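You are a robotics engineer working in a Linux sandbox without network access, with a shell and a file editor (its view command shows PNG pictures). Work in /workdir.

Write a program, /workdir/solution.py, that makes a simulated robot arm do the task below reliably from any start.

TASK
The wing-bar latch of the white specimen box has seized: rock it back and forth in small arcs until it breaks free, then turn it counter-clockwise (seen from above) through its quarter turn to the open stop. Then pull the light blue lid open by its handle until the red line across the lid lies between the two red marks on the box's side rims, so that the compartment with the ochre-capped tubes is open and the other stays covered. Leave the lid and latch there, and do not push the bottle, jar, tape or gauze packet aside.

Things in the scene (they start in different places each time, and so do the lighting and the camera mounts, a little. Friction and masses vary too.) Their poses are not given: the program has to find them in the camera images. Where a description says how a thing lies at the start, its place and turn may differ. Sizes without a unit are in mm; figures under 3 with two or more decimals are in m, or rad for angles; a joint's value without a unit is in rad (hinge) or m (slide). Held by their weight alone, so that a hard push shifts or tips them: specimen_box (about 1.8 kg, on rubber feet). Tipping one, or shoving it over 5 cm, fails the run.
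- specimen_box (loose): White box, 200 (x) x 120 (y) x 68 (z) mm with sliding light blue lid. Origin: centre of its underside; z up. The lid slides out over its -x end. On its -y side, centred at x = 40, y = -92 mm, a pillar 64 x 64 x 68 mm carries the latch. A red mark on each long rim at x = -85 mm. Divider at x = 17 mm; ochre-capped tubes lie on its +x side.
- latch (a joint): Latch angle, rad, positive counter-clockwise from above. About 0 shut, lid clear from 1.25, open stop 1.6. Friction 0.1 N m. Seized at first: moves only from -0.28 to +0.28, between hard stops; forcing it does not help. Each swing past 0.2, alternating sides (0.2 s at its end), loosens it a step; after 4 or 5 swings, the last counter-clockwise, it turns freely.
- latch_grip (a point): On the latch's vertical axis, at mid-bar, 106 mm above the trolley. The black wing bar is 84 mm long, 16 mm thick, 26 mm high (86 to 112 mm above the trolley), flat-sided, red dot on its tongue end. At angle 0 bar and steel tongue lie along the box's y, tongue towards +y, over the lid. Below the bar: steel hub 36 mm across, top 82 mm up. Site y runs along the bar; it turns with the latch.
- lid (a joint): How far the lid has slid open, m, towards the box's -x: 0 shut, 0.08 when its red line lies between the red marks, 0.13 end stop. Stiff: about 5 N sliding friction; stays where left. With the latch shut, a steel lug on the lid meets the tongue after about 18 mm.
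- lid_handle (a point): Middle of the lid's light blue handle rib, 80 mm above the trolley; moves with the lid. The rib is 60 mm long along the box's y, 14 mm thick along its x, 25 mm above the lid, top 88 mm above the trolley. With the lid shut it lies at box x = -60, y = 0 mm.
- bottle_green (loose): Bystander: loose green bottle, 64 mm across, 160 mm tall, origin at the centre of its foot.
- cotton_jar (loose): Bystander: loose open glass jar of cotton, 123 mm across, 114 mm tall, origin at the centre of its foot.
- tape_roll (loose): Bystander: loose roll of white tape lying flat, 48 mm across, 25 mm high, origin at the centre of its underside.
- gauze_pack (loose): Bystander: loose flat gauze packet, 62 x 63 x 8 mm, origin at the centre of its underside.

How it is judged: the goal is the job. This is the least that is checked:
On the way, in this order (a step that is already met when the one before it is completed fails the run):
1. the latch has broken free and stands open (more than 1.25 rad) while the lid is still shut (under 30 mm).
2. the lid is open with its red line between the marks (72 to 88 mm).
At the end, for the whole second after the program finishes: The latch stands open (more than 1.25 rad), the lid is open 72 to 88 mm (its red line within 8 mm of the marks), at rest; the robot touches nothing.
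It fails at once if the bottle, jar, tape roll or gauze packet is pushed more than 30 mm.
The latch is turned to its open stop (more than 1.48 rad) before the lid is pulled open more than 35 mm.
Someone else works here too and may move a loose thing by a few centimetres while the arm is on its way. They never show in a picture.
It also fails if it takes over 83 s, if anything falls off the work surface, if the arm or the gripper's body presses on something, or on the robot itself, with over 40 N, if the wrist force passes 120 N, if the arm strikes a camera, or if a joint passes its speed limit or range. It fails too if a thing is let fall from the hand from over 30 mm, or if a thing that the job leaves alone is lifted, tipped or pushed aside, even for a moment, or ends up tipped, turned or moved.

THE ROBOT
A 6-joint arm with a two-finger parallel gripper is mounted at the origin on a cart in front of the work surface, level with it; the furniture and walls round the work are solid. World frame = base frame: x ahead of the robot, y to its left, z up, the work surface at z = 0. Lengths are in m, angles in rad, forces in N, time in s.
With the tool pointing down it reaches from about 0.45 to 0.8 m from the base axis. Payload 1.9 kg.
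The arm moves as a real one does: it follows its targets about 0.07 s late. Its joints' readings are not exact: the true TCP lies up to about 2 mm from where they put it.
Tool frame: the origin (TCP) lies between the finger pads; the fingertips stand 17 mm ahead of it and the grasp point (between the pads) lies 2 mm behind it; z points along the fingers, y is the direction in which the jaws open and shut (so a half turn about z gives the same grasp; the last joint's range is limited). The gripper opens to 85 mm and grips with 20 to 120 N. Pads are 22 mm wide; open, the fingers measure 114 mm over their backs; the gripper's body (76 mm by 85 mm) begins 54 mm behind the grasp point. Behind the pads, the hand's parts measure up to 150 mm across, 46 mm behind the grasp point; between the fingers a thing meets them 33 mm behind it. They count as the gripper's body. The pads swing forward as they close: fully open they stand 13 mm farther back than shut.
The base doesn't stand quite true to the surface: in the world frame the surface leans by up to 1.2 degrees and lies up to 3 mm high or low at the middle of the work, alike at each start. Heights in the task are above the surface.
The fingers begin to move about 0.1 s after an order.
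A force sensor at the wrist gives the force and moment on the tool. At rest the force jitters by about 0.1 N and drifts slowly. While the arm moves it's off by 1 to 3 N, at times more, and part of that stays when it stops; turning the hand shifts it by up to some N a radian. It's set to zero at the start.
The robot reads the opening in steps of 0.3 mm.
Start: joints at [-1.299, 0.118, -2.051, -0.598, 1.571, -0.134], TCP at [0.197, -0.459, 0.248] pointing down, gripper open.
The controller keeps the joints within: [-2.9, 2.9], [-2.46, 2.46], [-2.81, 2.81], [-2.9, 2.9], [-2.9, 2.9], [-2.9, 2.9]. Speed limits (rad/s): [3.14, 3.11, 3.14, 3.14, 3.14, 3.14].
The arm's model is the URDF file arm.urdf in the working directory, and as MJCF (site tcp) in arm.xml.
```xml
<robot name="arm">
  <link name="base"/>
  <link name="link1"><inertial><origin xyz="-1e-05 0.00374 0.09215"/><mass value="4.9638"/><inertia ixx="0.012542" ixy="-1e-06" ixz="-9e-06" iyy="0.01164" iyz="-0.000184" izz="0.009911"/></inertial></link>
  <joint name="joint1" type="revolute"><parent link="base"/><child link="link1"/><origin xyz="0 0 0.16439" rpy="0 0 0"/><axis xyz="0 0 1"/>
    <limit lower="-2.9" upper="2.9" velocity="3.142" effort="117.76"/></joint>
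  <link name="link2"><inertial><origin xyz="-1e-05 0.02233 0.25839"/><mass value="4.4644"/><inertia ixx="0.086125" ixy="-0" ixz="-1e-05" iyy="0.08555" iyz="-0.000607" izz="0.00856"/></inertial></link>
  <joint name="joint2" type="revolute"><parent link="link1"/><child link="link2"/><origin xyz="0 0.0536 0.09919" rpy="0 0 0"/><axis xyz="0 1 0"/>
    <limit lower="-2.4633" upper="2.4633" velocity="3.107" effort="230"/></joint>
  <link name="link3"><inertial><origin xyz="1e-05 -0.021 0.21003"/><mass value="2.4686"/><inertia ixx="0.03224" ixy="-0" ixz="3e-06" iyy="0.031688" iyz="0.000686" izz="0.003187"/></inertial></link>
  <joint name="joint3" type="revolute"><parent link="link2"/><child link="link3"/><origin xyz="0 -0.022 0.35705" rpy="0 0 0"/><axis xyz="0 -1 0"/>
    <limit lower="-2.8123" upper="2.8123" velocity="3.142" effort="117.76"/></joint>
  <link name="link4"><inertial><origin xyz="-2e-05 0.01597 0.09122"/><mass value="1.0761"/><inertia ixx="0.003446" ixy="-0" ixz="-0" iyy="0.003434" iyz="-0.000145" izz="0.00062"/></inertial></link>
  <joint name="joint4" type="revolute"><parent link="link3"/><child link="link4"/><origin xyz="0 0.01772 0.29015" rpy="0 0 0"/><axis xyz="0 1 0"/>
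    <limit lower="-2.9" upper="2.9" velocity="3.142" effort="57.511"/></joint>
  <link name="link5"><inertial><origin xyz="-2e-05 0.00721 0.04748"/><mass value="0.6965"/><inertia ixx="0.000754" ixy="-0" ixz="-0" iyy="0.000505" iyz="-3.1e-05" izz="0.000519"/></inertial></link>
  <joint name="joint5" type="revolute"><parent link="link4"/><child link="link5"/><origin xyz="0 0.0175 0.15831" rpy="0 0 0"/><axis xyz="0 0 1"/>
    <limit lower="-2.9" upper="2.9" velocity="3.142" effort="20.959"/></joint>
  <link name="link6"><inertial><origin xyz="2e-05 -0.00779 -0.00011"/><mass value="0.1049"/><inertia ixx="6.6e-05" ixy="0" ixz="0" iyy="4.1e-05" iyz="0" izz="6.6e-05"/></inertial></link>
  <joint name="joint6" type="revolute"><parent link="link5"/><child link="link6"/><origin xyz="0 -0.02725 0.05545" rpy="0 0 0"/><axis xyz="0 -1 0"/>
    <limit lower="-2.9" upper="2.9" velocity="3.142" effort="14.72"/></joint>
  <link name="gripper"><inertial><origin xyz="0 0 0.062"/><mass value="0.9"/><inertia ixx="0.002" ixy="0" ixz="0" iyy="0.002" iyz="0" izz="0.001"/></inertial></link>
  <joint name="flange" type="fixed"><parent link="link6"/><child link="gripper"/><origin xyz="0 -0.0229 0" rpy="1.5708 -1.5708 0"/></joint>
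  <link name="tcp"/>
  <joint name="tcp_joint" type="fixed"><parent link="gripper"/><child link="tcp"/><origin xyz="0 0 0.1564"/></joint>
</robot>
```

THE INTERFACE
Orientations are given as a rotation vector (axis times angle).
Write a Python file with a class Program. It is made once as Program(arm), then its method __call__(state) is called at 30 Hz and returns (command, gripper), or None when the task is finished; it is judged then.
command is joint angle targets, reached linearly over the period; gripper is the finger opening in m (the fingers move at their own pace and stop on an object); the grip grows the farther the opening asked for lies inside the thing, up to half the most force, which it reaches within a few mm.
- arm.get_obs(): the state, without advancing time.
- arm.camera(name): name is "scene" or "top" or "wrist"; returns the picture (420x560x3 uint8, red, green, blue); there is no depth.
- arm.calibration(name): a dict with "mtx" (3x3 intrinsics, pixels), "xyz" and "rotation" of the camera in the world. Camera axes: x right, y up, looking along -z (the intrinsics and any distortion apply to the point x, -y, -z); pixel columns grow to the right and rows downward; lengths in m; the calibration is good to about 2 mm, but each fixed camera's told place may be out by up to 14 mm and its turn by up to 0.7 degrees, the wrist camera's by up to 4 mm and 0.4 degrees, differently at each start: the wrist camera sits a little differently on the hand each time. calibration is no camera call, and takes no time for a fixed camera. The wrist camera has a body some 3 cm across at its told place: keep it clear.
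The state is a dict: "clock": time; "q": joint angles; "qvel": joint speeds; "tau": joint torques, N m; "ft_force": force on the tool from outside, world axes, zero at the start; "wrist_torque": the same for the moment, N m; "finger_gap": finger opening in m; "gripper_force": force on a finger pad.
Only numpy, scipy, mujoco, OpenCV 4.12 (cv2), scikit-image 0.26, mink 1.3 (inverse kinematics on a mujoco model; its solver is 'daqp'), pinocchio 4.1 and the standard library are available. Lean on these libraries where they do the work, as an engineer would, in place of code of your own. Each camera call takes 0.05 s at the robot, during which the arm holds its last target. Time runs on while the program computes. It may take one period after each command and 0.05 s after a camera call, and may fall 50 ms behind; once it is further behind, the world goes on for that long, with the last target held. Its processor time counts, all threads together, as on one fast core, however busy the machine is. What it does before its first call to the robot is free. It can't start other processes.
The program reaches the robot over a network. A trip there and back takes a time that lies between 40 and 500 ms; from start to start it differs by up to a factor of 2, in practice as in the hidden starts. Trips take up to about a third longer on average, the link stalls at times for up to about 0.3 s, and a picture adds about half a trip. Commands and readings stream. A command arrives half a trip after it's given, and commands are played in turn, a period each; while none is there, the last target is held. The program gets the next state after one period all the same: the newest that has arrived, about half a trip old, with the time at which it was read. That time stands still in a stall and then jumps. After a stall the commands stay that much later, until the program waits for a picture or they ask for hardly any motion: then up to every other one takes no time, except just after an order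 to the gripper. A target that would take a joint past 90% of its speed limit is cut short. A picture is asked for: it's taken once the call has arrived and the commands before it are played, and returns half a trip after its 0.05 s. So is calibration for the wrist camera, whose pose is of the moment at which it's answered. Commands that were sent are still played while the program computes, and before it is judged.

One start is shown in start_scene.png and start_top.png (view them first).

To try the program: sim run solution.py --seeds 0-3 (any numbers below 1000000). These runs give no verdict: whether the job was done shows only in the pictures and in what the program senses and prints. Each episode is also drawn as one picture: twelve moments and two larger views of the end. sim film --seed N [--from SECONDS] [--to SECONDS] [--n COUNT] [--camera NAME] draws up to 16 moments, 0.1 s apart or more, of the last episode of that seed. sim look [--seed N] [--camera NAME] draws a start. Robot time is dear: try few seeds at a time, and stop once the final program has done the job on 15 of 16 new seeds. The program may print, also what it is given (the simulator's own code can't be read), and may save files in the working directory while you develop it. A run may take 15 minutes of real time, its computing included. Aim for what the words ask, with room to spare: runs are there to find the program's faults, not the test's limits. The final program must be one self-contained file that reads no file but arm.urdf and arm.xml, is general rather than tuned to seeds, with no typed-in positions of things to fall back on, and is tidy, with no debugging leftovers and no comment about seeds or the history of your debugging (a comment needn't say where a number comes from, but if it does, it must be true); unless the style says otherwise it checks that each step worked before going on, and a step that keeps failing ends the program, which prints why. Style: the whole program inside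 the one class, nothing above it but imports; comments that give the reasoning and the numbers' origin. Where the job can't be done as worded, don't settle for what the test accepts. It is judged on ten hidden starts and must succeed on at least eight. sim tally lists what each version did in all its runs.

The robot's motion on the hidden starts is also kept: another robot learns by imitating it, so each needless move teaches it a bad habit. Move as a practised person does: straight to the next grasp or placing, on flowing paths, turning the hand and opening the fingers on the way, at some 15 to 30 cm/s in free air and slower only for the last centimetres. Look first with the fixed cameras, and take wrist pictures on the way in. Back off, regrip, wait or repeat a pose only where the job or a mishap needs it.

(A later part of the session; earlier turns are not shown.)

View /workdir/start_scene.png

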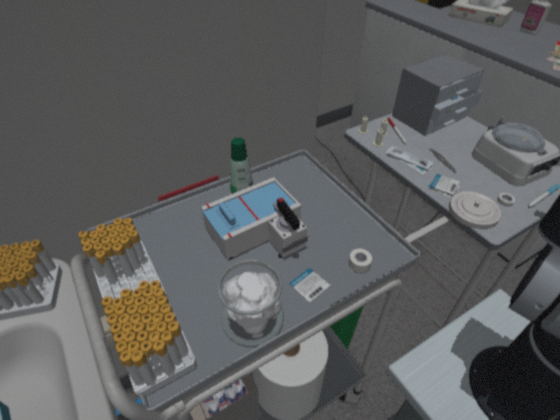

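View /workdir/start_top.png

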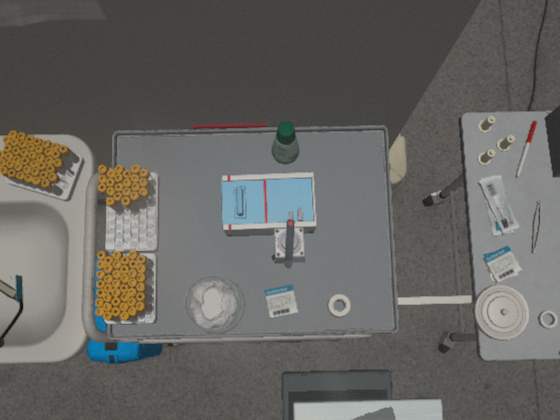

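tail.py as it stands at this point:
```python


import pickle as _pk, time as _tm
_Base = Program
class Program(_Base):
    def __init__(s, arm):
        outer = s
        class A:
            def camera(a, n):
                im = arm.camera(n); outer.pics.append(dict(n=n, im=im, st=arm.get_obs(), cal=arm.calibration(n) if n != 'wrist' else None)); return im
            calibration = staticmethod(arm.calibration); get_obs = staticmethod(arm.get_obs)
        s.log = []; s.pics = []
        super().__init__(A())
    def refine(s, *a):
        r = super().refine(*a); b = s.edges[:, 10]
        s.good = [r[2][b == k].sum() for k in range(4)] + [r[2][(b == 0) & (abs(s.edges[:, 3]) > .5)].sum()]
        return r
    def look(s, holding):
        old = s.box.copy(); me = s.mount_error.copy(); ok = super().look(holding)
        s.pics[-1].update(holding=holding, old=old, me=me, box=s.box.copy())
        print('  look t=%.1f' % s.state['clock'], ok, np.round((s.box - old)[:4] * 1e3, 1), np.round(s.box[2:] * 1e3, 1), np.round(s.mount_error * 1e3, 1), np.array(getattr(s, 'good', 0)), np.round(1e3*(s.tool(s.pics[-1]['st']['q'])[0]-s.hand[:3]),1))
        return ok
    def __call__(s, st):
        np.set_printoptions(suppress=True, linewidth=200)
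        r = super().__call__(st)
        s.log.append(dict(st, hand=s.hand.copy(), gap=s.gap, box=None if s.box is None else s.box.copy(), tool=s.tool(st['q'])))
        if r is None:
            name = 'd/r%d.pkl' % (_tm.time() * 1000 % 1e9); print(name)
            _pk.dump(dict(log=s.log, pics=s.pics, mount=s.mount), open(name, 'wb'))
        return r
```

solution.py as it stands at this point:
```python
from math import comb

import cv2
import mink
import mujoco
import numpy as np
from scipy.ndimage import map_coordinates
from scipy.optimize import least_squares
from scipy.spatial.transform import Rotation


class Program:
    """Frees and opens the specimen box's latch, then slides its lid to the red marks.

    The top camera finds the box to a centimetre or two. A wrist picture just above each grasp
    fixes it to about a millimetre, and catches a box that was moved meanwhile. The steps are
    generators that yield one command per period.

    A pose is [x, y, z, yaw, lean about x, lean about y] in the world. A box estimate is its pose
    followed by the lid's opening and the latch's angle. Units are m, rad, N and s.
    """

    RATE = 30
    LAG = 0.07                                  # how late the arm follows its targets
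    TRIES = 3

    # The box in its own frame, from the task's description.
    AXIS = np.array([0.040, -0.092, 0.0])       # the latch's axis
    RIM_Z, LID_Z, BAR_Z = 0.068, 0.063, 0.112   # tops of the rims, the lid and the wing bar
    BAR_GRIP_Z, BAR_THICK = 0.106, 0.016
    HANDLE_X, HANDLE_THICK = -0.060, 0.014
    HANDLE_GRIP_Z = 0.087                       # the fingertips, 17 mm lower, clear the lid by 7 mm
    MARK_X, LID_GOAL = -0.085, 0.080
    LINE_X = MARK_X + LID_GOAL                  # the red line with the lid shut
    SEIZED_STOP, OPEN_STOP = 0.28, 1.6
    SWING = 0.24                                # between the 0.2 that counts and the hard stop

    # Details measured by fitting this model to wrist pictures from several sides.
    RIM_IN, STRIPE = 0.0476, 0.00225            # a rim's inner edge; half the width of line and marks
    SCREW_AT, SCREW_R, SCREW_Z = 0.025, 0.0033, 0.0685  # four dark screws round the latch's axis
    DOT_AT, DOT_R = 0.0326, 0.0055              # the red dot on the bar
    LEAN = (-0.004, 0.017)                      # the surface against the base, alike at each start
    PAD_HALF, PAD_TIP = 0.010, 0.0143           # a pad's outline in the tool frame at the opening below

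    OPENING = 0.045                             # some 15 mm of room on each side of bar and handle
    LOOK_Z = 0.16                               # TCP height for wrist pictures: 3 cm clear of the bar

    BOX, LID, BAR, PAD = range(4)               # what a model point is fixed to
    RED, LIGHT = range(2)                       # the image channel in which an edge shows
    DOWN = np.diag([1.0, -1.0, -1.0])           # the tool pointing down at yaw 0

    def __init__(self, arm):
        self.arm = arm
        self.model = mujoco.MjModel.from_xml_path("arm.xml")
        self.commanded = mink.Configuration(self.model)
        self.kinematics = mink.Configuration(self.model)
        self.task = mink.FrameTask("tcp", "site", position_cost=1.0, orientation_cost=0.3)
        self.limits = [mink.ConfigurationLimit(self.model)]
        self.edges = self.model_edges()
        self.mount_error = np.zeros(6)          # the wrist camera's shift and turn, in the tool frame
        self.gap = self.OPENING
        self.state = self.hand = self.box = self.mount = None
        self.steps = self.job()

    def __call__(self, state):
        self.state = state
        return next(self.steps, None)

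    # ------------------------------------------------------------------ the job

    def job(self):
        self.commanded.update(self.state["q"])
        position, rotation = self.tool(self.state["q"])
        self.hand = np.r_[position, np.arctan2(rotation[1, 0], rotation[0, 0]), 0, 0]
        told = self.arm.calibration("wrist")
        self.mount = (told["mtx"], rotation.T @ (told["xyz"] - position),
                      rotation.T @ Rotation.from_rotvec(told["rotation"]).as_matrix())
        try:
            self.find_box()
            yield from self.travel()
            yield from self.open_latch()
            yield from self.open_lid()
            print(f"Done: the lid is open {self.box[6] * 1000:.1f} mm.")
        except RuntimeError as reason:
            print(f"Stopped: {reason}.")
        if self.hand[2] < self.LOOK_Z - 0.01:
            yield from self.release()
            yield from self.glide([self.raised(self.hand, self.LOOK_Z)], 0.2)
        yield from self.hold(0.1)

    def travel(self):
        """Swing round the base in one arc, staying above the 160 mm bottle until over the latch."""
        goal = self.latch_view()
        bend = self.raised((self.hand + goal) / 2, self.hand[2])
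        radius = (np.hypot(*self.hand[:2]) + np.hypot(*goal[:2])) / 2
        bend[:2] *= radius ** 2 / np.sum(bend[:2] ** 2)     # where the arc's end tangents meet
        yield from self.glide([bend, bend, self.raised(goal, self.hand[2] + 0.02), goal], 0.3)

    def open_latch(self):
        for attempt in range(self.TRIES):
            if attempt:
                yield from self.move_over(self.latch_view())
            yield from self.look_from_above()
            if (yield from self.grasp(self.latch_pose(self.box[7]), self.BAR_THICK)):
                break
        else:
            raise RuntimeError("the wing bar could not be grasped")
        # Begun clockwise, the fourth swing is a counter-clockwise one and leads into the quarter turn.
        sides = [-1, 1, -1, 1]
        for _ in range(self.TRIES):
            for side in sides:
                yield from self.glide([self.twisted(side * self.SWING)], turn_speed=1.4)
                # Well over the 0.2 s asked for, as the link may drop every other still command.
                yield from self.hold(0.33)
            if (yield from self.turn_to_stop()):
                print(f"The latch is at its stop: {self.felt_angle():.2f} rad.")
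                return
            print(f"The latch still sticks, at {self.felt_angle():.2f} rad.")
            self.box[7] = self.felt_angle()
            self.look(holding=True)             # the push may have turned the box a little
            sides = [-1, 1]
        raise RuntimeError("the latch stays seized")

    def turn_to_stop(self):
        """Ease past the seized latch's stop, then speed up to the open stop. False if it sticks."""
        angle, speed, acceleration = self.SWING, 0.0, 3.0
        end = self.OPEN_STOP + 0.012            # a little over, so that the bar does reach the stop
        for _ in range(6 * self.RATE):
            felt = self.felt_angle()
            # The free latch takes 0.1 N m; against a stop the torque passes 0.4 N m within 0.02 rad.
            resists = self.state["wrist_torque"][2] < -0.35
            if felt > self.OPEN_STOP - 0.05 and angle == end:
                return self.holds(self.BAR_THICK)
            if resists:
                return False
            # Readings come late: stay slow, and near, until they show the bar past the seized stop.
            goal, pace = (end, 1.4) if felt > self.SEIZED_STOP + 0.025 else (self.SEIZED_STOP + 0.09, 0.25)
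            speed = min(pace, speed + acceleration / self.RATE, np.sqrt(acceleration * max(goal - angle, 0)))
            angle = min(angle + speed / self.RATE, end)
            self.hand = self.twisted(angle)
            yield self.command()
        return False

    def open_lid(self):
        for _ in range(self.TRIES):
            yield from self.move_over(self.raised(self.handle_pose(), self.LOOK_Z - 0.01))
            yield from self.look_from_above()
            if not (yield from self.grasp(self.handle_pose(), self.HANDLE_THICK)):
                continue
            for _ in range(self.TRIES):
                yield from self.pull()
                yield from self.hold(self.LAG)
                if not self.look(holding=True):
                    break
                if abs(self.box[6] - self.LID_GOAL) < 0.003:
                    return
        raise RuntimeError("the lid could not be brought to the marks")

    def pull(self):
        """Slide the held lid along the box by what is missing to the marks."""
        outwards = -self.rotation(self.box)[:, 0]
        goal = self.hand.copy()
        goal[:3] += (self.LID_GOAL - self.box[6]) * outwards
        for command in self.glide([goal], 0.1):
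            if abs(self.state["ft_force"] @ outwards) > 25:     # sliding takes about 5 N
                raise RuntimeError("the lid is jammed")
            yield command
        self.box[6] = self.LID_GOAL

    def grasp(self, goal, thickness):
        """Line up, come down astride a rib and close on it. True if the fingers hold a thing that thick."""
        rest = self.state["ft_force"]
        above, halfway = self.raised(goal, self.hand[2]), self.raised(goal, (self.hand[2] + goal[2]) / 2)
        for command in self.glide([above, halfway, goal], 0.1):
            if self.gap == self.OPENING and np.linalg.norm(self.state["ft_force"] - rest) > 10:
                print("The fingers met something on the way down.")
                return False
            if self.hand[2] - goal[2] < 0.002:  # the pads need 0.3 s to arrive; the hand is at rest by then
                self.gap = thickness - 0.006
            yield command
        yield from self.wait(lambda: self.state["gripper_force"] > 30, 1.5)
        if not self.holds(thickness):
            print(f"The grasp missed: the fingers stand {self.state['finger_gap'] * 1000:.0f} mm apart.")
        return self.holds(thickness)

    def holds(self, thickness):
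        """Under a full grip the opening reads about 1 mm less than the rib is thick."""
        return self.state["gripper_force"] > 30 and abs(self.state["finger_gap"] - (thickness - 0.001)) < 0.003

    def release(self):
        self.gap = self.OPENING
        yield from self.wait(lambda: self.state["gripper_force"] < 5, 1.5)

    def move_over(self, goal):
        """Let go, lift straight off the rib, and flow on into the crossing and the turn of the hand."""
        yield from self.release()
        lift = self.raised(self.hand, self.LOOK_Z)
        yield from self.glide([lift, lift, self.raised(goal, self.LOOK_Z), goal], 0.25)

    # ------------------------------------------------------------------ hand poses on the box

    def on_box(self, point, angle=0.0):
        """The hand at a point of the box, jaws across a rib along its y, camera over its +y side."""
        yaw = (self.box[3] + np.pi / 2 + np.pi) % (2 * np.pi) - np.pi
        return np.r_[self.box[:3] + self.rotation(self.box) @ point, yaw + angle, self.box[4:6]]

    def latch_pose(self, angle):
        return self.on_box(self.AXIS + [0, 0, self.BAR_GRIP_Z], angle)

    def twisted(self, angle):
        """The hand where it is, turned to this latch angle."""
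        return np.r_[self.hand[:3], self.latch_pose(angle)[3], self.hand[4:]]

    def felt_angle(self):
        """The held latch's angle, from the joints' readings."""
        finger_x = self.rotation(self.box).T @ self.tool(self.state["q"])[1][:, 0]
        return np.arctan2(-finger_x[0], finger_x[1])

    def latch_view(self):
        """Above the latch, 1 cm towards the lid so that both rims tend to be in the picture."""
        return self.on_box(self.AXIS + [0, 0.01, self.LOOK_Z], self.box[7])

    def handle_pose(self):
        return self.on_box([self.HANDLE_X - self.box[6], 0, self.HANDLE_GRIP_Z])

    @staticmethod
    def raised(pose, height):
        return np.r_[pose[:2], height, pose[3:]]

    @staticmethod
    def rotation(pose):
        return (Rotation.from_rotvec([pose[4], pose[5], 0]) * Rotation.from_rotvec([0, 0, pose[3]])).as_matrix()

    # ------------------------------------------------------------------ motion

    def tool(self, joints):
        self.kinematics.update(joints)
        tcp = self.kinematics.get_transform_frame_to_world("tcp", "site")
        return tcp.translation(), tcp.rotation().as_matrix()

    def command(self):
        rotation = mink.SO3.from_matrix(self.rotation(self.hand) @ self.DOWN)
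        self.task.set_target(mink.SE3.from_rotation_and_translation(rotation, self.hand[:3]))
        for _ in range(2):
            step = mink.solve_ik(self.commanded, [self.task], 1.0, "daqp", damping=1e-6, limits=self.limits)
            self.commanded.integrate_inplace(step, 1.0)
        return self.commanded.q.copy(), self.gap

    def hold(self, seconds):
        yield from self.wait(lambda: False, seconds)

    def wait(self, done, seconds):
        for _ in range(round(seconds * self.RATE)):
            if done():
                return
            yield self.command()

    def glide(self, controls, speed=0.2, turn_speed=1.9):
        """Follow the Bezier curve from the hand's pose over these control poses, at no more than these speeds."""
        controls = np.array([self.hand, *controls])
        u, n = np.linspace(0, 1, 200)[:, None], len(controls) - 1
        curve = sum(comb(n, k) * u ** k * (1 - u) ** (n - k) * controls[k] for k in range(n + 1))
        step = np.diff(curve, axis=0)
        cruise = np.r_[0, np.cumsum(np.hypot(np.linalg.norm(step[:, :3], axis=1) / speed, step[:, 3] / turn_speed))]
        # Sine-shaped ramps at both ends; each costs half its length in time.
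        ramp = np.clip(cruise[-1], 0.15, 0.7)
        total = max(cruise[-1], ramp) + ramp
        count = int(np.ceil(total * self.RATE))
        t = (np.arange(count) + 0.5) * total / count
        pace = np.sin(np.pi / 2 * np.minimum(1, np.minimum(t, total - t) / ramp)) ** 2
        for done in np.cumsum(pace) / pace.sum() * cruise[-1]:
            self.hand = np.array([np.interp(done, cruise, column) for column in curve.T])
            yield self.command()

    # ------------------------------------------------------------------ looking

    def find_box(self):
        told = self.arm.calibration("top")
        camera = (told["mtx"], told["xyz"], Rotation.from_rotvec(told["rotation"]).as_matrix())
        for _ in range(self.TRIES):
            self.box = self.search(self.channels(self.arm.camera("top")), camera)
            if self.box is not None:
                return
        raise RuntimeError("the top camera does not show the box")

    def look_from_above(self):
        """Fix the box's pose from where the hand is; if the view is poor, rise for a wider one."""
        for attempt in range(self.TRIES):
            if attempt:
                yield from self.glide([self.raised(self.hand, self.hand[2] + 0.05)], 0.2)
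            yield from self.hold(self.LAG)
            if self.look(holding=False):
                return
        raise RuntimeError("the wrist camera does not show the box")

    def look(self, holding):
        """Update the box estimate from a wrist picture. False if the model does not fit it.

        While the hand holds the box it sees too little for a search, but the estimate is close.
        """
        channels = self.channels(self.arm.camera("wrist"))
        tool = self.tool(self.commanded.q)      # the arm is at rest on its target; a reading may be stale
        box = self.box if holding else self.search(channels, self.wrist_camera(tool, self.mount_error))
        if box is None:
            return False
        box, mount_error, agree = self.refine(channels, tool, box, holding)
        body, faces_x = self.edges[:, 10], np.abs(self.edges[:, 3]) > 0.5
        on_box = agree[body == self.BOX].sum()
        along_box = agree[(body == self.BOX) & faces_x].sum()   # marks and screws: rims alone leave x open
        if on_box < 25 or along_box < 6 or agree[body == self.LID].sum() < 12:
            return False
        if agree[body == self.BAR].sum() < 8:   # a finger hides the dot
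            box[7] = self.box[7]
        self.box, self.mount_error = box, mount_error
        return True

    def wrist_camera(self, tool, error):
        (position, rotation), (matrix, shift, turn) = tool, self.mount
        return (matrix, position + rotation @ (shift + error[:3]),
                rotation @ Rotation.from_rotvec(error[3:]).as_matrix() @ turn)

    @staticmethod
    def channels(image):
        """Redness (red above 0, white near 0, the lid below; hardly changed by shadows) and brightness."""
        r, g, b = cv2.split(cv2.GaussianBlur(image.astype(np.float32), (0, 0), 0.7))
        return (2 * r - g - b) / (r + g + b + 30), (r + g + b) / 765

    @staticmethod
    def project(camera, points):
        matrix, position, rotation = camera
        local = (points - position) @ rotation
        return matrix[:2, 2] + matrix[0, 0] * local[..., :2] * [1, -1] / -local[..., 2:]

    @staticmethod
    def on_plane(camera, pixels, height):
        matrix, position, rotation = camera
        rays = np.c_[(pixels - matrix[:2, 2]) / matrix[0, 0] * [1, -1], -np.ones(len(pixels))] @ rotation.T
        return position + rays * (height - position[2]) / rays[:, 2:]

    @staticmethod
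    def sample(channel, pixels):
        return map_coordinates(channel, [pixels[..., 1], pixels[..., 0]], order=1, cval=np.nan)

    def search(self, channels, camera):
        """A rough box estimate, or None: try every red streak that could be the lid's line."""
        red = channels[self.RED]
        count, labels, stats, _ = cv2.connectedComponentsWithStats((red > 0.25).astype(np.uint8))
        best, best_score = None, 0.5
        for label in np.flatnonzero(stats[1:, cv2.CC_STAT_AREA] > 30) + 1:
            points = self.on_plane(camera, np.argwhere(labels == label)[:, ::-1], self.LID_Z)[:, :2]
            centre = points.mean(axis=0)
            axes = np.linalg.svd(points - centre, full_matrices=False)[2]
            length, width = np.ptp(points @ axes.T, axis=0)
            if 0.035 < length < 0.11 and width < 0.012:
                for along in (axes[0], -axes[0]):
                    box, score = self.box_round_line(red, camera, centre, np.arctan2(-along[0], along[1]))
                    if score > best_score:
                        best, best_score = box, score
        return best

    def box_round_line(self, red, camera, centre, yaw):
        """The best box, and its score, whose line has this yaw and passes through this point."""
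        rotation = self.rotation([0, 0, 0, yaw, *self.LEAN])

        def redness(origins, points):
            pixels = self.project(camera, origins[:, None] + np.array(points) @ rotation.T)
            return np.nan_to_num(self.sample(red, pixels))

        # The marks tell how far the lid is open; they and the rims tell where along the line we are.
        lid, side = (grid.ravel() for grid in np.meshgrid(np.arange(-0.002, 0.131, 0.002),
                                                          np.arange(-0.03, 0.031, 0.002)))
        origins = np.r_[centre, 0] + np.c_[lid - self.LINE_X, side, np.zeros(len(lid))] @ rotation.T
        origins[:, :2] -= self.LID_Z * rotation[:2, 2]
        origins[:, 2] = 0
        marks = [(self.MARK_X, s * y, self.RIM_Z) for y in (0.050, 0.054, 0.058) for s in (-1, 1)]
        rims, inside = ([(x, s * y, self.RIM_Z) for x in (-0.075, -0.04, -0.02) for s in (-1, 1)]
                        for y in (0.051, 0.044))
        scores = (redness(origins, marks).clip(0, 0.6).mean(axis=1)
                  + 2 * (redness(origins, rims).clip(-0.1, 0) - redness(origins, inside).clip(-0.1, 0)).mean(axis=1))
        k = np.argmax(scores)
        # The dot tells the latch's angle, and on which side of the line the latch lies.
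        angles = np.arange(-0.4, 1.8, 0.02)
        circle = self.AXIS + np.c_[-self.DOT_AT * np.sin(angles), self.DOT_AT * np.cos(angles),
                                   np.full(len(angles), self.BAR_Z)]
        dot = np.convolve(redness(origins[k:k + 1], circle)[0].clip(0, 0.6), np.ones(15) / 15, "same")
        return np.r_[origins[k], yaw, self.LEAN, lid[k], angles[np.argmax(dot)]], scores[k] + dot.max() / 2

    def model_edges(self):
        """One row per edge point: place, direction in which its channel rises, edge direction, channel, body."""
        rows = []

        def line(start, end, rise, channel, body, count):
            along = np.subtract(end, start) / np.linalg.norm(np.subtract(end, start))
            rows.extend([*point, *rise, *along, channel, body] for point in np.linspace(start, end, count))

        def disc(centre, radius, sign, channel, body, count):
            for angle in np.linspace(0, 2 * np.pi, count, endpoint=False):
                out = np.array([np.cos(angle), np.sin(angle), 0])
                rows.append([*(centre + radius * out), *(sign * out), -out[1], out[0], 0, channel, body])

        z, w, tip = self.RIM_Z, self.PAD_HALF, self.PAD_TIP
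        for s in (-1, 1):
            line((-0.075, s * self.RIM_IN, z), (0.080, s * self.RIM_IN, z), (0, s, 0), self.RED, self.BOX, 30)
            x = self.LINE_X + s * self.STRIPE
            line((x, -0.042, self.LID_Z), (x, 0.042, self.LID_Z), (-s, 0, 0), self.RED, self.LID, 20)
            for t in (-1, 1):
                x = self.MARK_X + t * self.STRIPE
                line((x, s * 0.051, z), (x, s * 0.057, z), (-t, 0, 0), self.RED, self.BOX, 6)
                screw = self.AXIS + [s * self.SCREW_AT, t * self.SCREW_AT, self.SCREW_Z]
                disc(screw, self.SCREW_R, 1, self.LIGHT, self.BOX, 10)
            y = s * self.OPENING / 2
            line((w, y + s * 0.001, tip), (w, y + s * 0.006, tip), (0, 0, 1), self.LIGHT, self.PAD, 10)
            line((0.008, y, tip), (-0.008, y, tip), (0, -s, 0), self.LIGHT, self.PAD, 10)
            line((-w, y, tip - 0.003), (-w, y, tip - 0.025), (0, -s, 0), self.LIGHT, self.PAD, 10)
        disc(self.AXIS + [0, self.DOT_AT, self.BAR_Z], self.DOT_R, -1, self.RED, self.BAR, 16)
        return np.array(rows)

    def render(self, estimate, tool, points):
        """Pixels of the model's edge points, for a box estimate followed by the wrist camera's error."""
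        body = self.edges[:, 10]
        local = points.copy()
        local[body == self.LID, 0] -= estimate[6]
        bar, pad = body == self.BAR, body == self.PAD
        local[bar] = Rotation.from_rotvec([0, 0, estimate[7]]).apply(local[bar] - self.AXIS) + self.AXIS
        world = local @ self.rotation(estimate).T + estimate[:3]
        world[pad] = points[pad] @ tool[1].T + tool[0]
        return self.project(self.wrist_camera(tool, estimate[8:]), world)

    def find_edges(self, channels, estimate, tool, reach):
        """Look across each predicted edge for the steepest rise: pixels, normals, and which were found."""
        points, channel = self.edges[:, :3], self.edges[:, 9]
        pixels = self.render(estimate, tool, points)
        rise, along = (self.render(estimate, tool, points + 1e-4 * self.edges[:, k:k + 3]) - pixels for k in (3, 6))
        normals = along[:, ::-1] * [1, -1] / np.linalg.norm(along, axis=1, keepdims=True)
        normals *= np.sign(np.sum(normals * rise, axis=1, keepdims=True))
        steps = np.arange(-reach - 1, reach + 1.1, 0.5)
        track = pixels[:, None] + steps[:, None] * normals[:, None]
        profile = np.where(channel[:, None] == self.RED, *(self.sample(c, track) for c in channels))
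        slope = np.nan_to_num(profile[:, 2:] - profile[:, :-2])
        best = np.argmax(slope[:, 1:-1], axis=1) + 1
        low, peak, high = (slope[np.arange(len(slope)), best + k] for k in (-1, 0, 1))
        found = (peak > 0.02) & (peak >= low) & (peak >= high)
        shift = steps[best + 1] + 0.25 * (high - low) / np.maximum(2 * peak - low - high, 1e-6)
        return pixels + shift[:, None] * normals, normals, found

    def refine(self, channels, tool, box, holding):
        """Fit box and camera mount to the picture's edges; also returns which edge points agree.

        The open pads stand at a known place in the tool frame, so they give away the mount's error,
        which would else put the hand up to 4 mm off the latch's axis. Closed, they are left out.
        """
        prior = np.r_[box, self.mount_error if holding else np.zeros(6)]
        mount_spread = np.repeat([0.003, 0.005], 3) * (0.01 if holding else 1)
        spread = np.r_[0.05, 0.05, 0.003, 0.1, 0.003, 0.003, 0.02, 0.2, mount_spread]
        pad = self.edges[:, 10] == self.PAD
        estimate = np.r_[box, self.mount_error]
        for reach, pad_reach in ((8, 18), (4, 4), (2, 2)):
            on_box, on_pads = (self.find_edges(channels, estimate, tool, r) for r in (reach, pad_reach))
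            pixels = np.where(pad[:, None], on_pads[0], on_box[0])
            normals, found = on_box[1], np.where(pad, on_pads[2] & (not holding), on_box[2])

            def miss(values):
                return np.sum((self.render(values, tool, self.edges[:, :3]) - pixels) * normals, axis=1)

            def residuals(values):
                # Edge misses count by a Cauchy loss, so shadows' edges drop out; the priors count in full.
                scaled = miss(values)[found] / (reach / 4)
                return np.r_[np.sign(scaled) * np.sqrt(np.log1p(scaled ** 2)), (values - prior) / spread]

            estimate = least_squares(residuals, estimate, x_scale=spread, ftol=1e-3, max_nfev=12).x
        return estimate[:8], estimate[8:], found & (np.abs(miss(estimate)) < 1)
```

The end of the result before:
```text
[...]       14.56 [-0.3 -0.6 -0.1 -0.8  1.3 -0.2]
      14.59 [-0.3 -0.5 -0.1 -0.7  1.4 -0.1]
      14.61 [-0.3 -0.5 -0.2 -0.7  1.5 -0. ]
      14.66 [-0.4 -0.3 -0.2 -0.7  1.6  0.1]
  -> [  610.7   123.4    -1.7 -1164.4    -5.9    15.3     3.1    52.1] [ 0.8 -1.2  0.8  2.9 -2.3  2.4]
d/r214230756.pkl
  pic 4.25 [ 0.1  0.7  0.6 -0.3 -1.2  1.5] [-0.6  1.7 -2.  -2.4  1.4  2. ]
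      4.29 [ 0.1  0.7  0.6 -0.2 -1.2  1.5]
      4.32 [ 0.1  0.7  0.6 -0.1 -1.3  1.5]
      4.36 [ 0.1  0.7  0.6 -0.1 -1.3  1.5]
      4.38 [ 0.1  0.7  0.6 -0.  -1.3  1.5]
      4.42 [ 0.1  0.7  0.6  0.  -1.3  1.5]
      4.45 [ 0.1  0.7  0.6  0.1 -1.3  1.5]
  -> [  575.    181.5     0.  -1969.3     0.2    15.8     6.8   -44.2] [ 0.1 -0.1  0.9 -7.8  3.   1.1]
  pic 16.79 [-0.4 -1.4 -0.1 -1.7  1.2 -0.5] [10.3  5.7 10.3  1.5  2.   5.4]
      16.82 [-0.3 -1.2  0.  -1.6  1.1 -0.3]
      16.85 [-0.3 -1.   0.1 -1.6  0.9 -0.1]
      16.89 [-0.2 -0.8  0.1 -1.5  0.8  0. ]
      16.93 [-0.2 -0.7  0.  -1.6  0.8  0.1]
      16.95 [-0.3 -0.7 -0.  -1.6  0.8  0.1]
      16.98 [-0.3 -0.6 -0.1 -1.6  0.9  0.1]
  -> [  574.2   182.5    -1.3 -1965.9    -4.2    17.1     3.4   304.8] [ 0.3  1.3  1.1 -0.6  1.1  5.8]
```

```bash
cd /workdir; cat > ba2.py <<'E'
import pickle,glob,numpy as np,sys,scipy.sparse as sp
from solution import *
R=Rotation
np.set_printoptions(precision=2,suppress=True,linewidth=190)
class A:
    def camera(s,n):return s.x['im']
a=A();p=Program(a);obs=[];ne=0
def add(x,grp,old,me,hold=False):
    a.x=x;p.box=old;p.mount_error=me;p.commanded.update(x['st']['q']);p.state=x['st']
    if not p.look(hold):return
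    tool=p.tool(x['st']['q']);est=np.r_[p.box,p.mount_error];ch=p.channels(x['im'])
    pix,n,f=p.find_edges(ch,est,tool,2)
    if hold or abs(x['st']['finger_gap']-.045)>.001:f&=p.edges[:,10]!=3
    if f[p.edges[:,10]==2].sum()<10:f&=p.edges[:,10]!=2
    obs.append(dict(e=ne,g=grp,tool=tool,pix=pix,n=n,f=f,box=p.box.copy(),kind=len([o for o in obs if o['e']==ne])))
Rs=[pickle.load(open(f,'rb')) for f in sorted(glob.glob('d/r*.pkl'))];p.mount=M0=Rs[0]['mount'];ng=0
for f in sorted(glob.glob('d/w*.pkl')):
    e=pickle.load(open(f,'rb'))
    for k in (3,4,5):add(e[k],ng,np.zeros(8),np.zeros(6))
    add(e[2],ng,obs[-3]['box'].copy(),p.mount_error,True)
    ne+=1;ng+=1
for r in Rs:
    for x in r['pics'][1:]:
        if not x['holding']:add(x,ng,x['old'],x['me']);ng+=1
    ne+=1
names={k:getattr(p,k) for k in 'RIM_IN STRIPE SCREW_AT SCREW_R SCREW_Z DOT_AT DOT_R PAD_HALF PAD_TIP MARK_X LID_Z'.split()}
names.update(f=0,cx=0,cy=0,z=0,rx=-.004,ry=.017,ax=.04,ay=-.092,markz=0,asp=0,k1=0)
FIX=sys.argv[1:];N=len(names);first={}
for o in obs:first.setdefault(o['g'],o['box'])
def unpack(v):
    g=dict(zip(names,np.array(list(names.values()))+v[:N]*1e-3*np.array([n not in FIX for n in names])))
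    return g,v[N:N+6*ne].reshape(-1,6)*1e-3,v[N+6*ne:].reshape(-1,5)*1e-3
def res(v,full=False):
    g,me,bx=unpack(v)
    for k in list(names)[:11]:setattr(p,k,g[k])
    p.AXIS=np.array([g['ax'],g['ay'],0]);K=M0[0].copy();K[0,0]*=1+g['f'];K[:2,2]+=np.array([g['cx'],g['cy']])*1e3;p.mount=(K,*M0[1:])
    E=p.model_edges();E[(E[:,10]==0)&(E[:,0]<-.08),2]+=g['markz'];r=[]
    for o in obs:
        b=first[o['g']].copy();b[[0,1,3,6,7]]+=bx[o['g']];b[4:6]=g['rx'],g['ry'];b[2]=g['z']+g['rx']*(b[1]-.17)-g['ry']*(b[0]-.56)
        u=p.render(np.r_[b,me[o['e']]],o['tool'],E[:,:3])-K[:2,2];u=u*[1,1+g['asp']]*(1+g['k1']*(u**2).sum(1,keepdims=True)/K[0,0]**2)+K[:2,2]
        m=((u-o['pix'])*o['n']).sum(1)
        r.append(np.where(o['f'],m,np.nan) if full else m[o['f']])
    if full:return np.array(r)
    return np.concatenate(r+[(me/[.003,.003,.003,.004,.004,.004]).ravel()*.5,v[:N]*1e-2,bx.ravel()])
s=least_squares(res,np.zeros(N+6*ne+5*ng),loss='soft_l1',f_scale=.3,max_nfev=15,x_scale='jac')
g,me,bx=unpack(s.x);print(FIX,{k:round(float(v)*1e3,2) for k,v in g.items()});print('mean mount',me.mean(0)*1e3,me.std(0)*1e3);print(s.cost,np.median(abs(s.fun)))
E
export OMP_NUM_THREADS=1 OPENBLAS_NUM_THREADS=1; python3 ba2.py > o1 & python3 ba2.py f cx cy asp k1 ax ay MARK_X markz LID_Z > o2 & python3 ba2.py f cx cy asp k1 MARK_X > o3 & python3 ba2.py ax ay MARK_X markz LID_Z > o4; wait; cat o1 o2 o3 o4
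```

```text
[] {'RIM_IN': 47.59, 'STRIPE': 2.31, 'SCREW_AT': 25.0, 'SCREW_R': 3.34, 'SCREW_Z': 68.46, 'DOT_AT': 32.56, 'DOT_R': 5.48, 'PAD_HALF': 9.94, 'PAD_TIP': 13.59, 'MARK_X': -85.02, 'LID_Z': 63.4, 'f': -1.79, 'cx': 0.07, 'cy': 0.27, 'z': 0.03, 'rx': -3.52, 'ry': 16.45, 'ax': 40.18, 'ay': -91.94, 'markz': 1.88, 'asp': 3.01, 'k1': 3.08}
mean mount [ 0.25 -0.42  0.02 -0.44  0.26  0.2 ] [1.   0.66 1.71 1.65 1.96 3.33]
354.02576348877005 0.2103664752660868
['f', 'cx', 'cy', 'asp', 'k1', 'ax', 'ay', 'MARK_X', 'markz', 'LID_Z'] {'RIM_IN': 47.48, 'STRIPE': 2.3, 'SCREW_AT': 24.92, 'SCREW_R': 3.34, 'SCREW_Z': 68.18, 'DOT_AT': 32.66, 'DOT_R': 5.46, 'PAD_HALF': 9.95, 'PAD_TIP': 13.68, 'MARK_X': -85.0, 'LID_Z': 63.0, 'f': 0.0, 'cx': 0.0, 'cy': 0.0, 'z': 0.58, 'rx': -1.09, 'ry': 17.02, 'ax': 40.0, 'ay': -92.0, 'markz': 0.0, 'asp': 0.0, 'k1': 0.0}
mean mount [ 0.33 -0.47  0.38 -1.   -0.01  0.83] [1.04 0.64 1.71 1.77 1.91 3.29]
395.153324808102 0.23625463139707942
['f', 'cx', 'cy', 'asp', 'k1', 'MARK_X'] {'RIM_IN': 47.66, 'STRIPE': 2.31, 'SCREW_AT': 24.96, 'SCREW_R': 3.34, 'SCREW_Z': 68.68, 'DOT_AT': 32.49, 'DOT_R': 5.48, 'PAD_HALF': 9.93, 'PAD_TIP': 13.55, 'MARK_X': -85.0, 'LID_Z': 63.19, 'f': 0.0, 'cx': 0.0, 'cy': 0.0, 'z': 0.05, 'rx': -3.73, 'ry': 16.79, 'ax': 40.2, 'ay': -91.97, 'markz': 1.79, 'asp': 0.0, 'k1': 0.0}
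mean mount [ 0.34 -0.44  0.07 -0.32  0.28  0.22] [1.   0.64 1.71 1.66 1.9  3.21]
374.88506833487224 0.21988224551909763
['ax', 'ay', 'MARK_X', 'markz', 'LID_Z'] {'RIM_IN': 47.4, 'STRIPE': 2.3, 'SCREW_AT': 24.97, 'SCREW_R': 3.34, 'SCREW_Z': 67.94, 'DOT_AT': 32.72, 'DOT_R': 5.47, 'PAD_HALF': 9.96, 'PAD_TIP': 13.74, 'MARK_X': -85.0, 'LID_Z': 63.0, 'f': -0.79, 'cx': 0.08, 'cy': 0.26, 'z': 0.31, 'rx': -1.22, 'ry': 17.23, 'ax': 40.0, 'ay': -92.0, 'markz': 0.0, 'asp': 2.4, 'k1': 6.98}
mean mount [ 0.29 -0.46  0.17 -1.15  0.17  0.77] [1.05 0.67 1.72 1.74 1.95 3.47]
374.44412626569766 0.2258327706609986
```

```bash
cd /workdir; python3 - <<'E'
s=open('solution.py').read()
def rep(a,b):
    global s
    assert s.count(a)==1,a
    s=s.replace(a,b)
rep("RIM_IN, STRIPE = 0.0476, 0.00225            # a rim's inner edge; half the width of line and marks\n",
    "RIM_IN, STRIPE = 0.0477, 0.0023             # a rim's inner edge; half the width of line and marks\n    MARK_Z = 0.0698                             # the marks stand a little proud of the rims\n")
rep("0.0033, 0.0685","0.0033, 0.0687");rep("0.0326, 0.0055","0.0325, 0.0055");rep("0.010, 0.0143","0.010, 0.0136")
rep("line((x, s * 0.051, z), (x, s * 0.057, z), (-t","line((x, s * 0.051, self.MARK_Z), (x, s * 0.057, self.MARK_Z), (-t")
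rep("(self.MARK_X, s * y, self.RIM_Z)","(self.MARK_X, s * y, self.MARK_Z)")
rep('''        # Begun clockwise, the fourth swing is a counter-clockwise one and leads into the quarter turn.
        sides = [-1, 1, -1, 1]
''','''        self.soft = np.eye(3)
        # Five swings suffice whether it needs four or five, and the last leads into the quarter turn.
        sides = [1, -1, 1, -1, 1]
''')
rep('''            if felt > self.OPEN_STOP - 0.05 and angle == end:
''','''            if felt > self.OPEN_STOP - (0.05 if resists else 0):
''')
rep('''            yield from self.look_from_above()
            if not (yield from self.grasp(self.handle_pose(), self.HANDLE_THICK)):
                continue
''','''            yield from self.look_from_above()
            if self.lid_in_place():
                return
            if not (yield from self.grasp(self.handle_pose(), self.HANDLE_THICK)):
                continue
''')
rep('''                if abs(self.box[6] - self.LID_GOAL) < 0.003:
                    return
        raise RuntimeError("the lid could not be brought to the marks")
''','''                if self.lid_in_place():
                    return
        raise RuntimeError("the lid could not be brought to the marks")

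    def lid_in_place(self):
        """The line, some 5 mm wide like the marks, overlaps them well."""
        return abs(self.box[6] - self.LID_GOAL) < 0.003
''')
rep('''        goal = self.hand.copy()
        goal[:3] += (self.LID''','''        self.soft = np.eye(3) - np.outer(outwards, outwards)
        goal = self.hand.copy()
        goal[:3] += (self.LID''')
rep('''if abs(self.state["ft_force"] @ outwards) > 25: ''','''if abs(self.force() @ outwards) > 25: ''')
rep('''        rest = self.state["ft_force"]
''','''        self.force_at_rest = self.state["ft_force"]
''')
rep('np.linalg.norm(self.state["ft_force"] - rest)','np.linalg.norm(self.force())')
rep('''        self.gap = self.OPENING
        yield from self.wait(''','''        self.gap = self.OPENING
        self.hand[:3] += self.give
        self.give, self.soft = np.zeros(3), np.zeros((3, 3))
        yield from self.wait(''')
rep('''        self.gap = self.OPENING
        self.state =''','''        self.gap = self.OPENING
        self.soft = np.zeros((3, 3))            # projects onto the directions in which the hand gives way
        self.give = np.zeros(3)                 # how far it has given way
        self.force_at_rest = np.zeros(3)
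        self.state =''')
rep('''        self.state = state
        return next''','''        if self.state is not None and state["clock"] > self.state["clock"]:
            self.give_way()
        self.state = state
        return next''')
rep('''    def command(self):
''','''    def force(self):
        return self.state["ft_force"] - self.force_at_rest

    def give_way(self):
        """Drift with any side load, so that a grasp a millimetre off does not bind the box.

        Arm and box together yield about 1 mm to 10 N. At 0.08 mm/s per N a load then fades in about a
        second, slowly against the link's delay. Up to 2 N may be the sensor's own error.
        """
        load = self.soft @ self.force()
        size = np.linalg.norm(load)
        if size > 2:
            self.give = np.clip(self.give + 8e-5 * load * (size - 2) / size / self.RATE, -0.005, 0.005)

    def command(self):
''')
rep("translation(rotation, self.hand[:3]))","translation(rotation, self.hand[:3] + self.give))")
rep('''        tool = self.tool(self.commanded.q)      # the arm is at rest on its target; a reading may be stale
''','''        # The arm rests about 1 mm off its target. A reading much farther off is stale, from a stall.
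        joints = self.arm.get_obs()["q"]
        tool = self.tool(joints if np.abs(joints - self.commanded.q).max() < 0.008 else self.commanded.q)
''')
rep("on_box < 25","on_box < 15")
rep('''        yield from self.hold(0.1)

''','''
''')
open('solution.py','w').write(s)
t=open('tail.py').read().replace("hand=s.hand.copy()","give=s.give.copy(), hand=s.hand.copy()").replace("print(name)","print(name, 'give', np.round(1e3*np.abs([l['give'] for l in s.log]).max(0),1))")
open('tail.py','w').write(t)
E
cat solution.py tail.py > dev.py; sim run dev.py --seeds 7-10; python3 plot.py $(ls -t d/r*.pkl | head -4)
```

View /workdir/z.png

```text
seed 7: ran (21.86 s, 0.05 s of it while the program computed)
  peaks (forces smoothed over 0.04 s; joint_speed as a share of its limit): {'wrist_N': 17.21, 'joint_speed': 0.51}
  printed:
      look t=4.0 True [-1.5  0.3  0.  -9.2] [    0.  -1972.2    -2.1    16.5     7.3   -50.5] [ 0.2  0.7  0.4 -3.6  1.8  2.7] [116  40  16  54  44] [0.1 0.7 0.6]
    The latch is at its stop: 1.60 rad.
      look t=15.2 True [-0.9  0.5 -1.1 -2.5] [   -1.1 -1974.6    -5.4    17.6     3.7  1652.3] [0.3 1.6 0.5 0.8 0.7 6.7] [87 37  8 58 31] [ 0.2 -1.2  0.6]
      look t=18.6 True [ 0.3 -1.7 -1.4 -6.5] [   -2.5 -1981.2    -5.7    15.8    76.6  1652.3] [0.3 1.6 0.5 0.8 0.7 6.7] [30 32  0  0 12] [ 0.1 -3.6  0.6]
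      look t=19.2 True [ 0.2 -0.   0.3  1.2] [   -2.1 -1980.     -5.9    14.5    79.9  1652.3] [0.3 1.6 0.5 0.8 0.7 6.7] [28 32  0  0 12] [ 0.  -3.7  0.7]
    Done: the lid is open 79.9 mm.
    d/r214369954.pkl give [1.  0.5 1.4]
seed 8: ran (21.78 s)
  peaks (forces smoothed over 0.04 s; joint_speed as a share of its limit): {'wrist_N': 14.2, 'joint_speed': 0.59}
  printed:
      look t=4.1 True [ 0.4  8.3 -0.1 -6. ] [   -0.1 -1686.     -3.5    15.6     4.4   -13.4] [ 1.5  1.1  0.8 -0.4 -2.4 -0.8] [110  40  16  60  37] [ 0.7 -0.8  0.5]
    The latch is at its stop: 1.60 rad.
      look t=15.5 True [-1.4  0.5 -1.1 10.7] [   -1.3 -1675.3    -5.7    16.6     3.6  1650.2] [ 1.3  1.6  0.7  2.8 -1.1 -0.1] [89 37  8 60 33] [ 1.3 -1.5  1.5]
      look t=19.0 True [-0.5 -2.2 -1.5  0.8] [   -2.7 -1674.6    -5.8    15.3    79.5  1650.2] [ 1.3  1.6  0.7  2.8 -1.1 -0.1] [28 33  0  0 12] [-0.6 -1.1  0.6]
    Done: the lid is open 79.5 mm.
    d/r214368435.pkl give [0.5 1.9 1.6]
seed 9: ran (32.2 s, 0.05 s of it while the program computed)
  peaks (forces smoothed over 0.04 s; joint_speed as a share of its limit): {'wrist_N': 22.57, 'joint_speed': 0.57}
  printed:
      look t=3.8 True [-11.2  -3.4   0.4  -3.4] [    0.4 -1165.8    -3.2    15.2     7.6    49.7] [ 1.1 -1.5  0.5  1.2 -5.4  0.9] [106  40  16  60  34] [0.3 0.7 0.6]
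    The latch is at its stop: 1.60 rad.
      look t=15.2 True [-0.2 -0.5 -1.5  6.6] [   -1.1 -1159.3    -5.4    15.9     3.3  1663.7] [ 0.7 -1.3  0.   2.3 -1.4  2.4] [87 39  8 54 32] [-0.6  0.1  0.1]
      look t=18.8 False [0. 0. 0. 0.] [   -1.1 -1159.3    -5.4    15.9    80.   1663.7] [ 0.7 -1.3  0.   2.3 -1.4  2.4] [16 32  0  0  0] [ 2.2 -5.9  0.3]
      look t=20.1 False [0. 0. 0. 0.] [   -1.1 -1159.3    -5.4    15.9    80.   1663.7] [ 0.7 -1.3  0.   2.3 -1.4  2.4] [16 32  0  0  0] [-0.2 -0.1 -0.4]
      look t=21.0 True [ 0.5 -0.1  1.5  0.4] [    0.3 -1158.9    -3.9    18.5    73.3  1645.5] [ 0.1 -1.8 -0.2 -0.1  3.1 -0.1] [67 40  9 53 25] [-0.  -0.1 -0.2]
      look t=24.0 False [0. 0. 0. 0.] [    0.3 -1158.9    -3.9    18.5    80.   1645.5] [ 0.1 -1.8 -0.2 -0.1  3.1 -0.1] [29  1  0  0 12] [ 2.1 -4.3  0.3]
      look t=25.4 False [0. 0. 0. 0.] [    0.3 -1158.9    -3.9    18.5    80.   1645.5] [ 0.1 -1.8 -0.2 -0.1  3.1 -0.1] [29  1  0  0 12] [-0.3  0.1 -0.8]
      look t=26.4 True [-0.8 -0.1 -1.1  0.2] [   -0.8 -1158.6    -4.2    18.1    74.4  1642.6] [ 0.2 -1.7 -0.2  0.7  2.4  0.3] [66 40  9 53 24] [-0.5 -0.1 -0.3]
      look t=29.3 False [0. 0. 0. 0.] [   -0.8 -1158.6    -4.2    18.1    80.   1642.6] [ 0.2 -1.7 -0.2  0.7  2.4  0.3] [29  1  0  0 12] [ 2.2 -4.6  0.3]
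    Stopped: the lid could not be brought to the marks.
    d/r214385463.pkl give [0.8 0.3 1.7]
seed 10: ran (21.9 s, 0.05 s of it while the program computed)
  peaks (forces smoothed over 0.04 s; joint_speed as a share of its limit): {'wrist_N': 15.73, 'joint_speed': 0.52}
  printed:
      look t=4.0 True [ 4.2 -4.1  0.9  1.9] [    0.9 -2005.6    -3.4    15.9     1.2    -4.4] [ 3.   1.9 -2.2 -4.7 -1.6  1.9] [78 40 16 53 36] [0.1 0.6 0.4]
    The latch is at its stop: 1.61 rad.
      look t=15.3 True [ 0.   1.5 -1.9 11.9] [   -1.  -1993.7    -4.9    16.6     0.3    -4.4] [ 2.9  2.3 -2.  -1.6 -2.   1.9] [86 38  6 56 31] [ 0.1 -1.   0.4]
      look t=19.0 True [-1.3 -2.3 -1.4 -1.4] [   -2.4 -1995.1    -5.5    15.6    80.3    -4.4] [ 2.9  2.3 -2.  -1.6 -2.   1.9] [30 34  0  0 12] [-0.6 -0.6  0.6]
    Done: the lid is open 80.3 mm.
    d/r214368830.pkl give [0.6 0.9 1.2]
seed 7 drawn, picture: /workdir/pics/film_26_7.png
seed 8 drawn, picture: /workdir/pics/film_26_8.png
seed 9 drawn, picture: /workdir/pics/film_26_9.png
seed 10 drawn, picture: /workdir/pics/film_26_10.png
4 run
```

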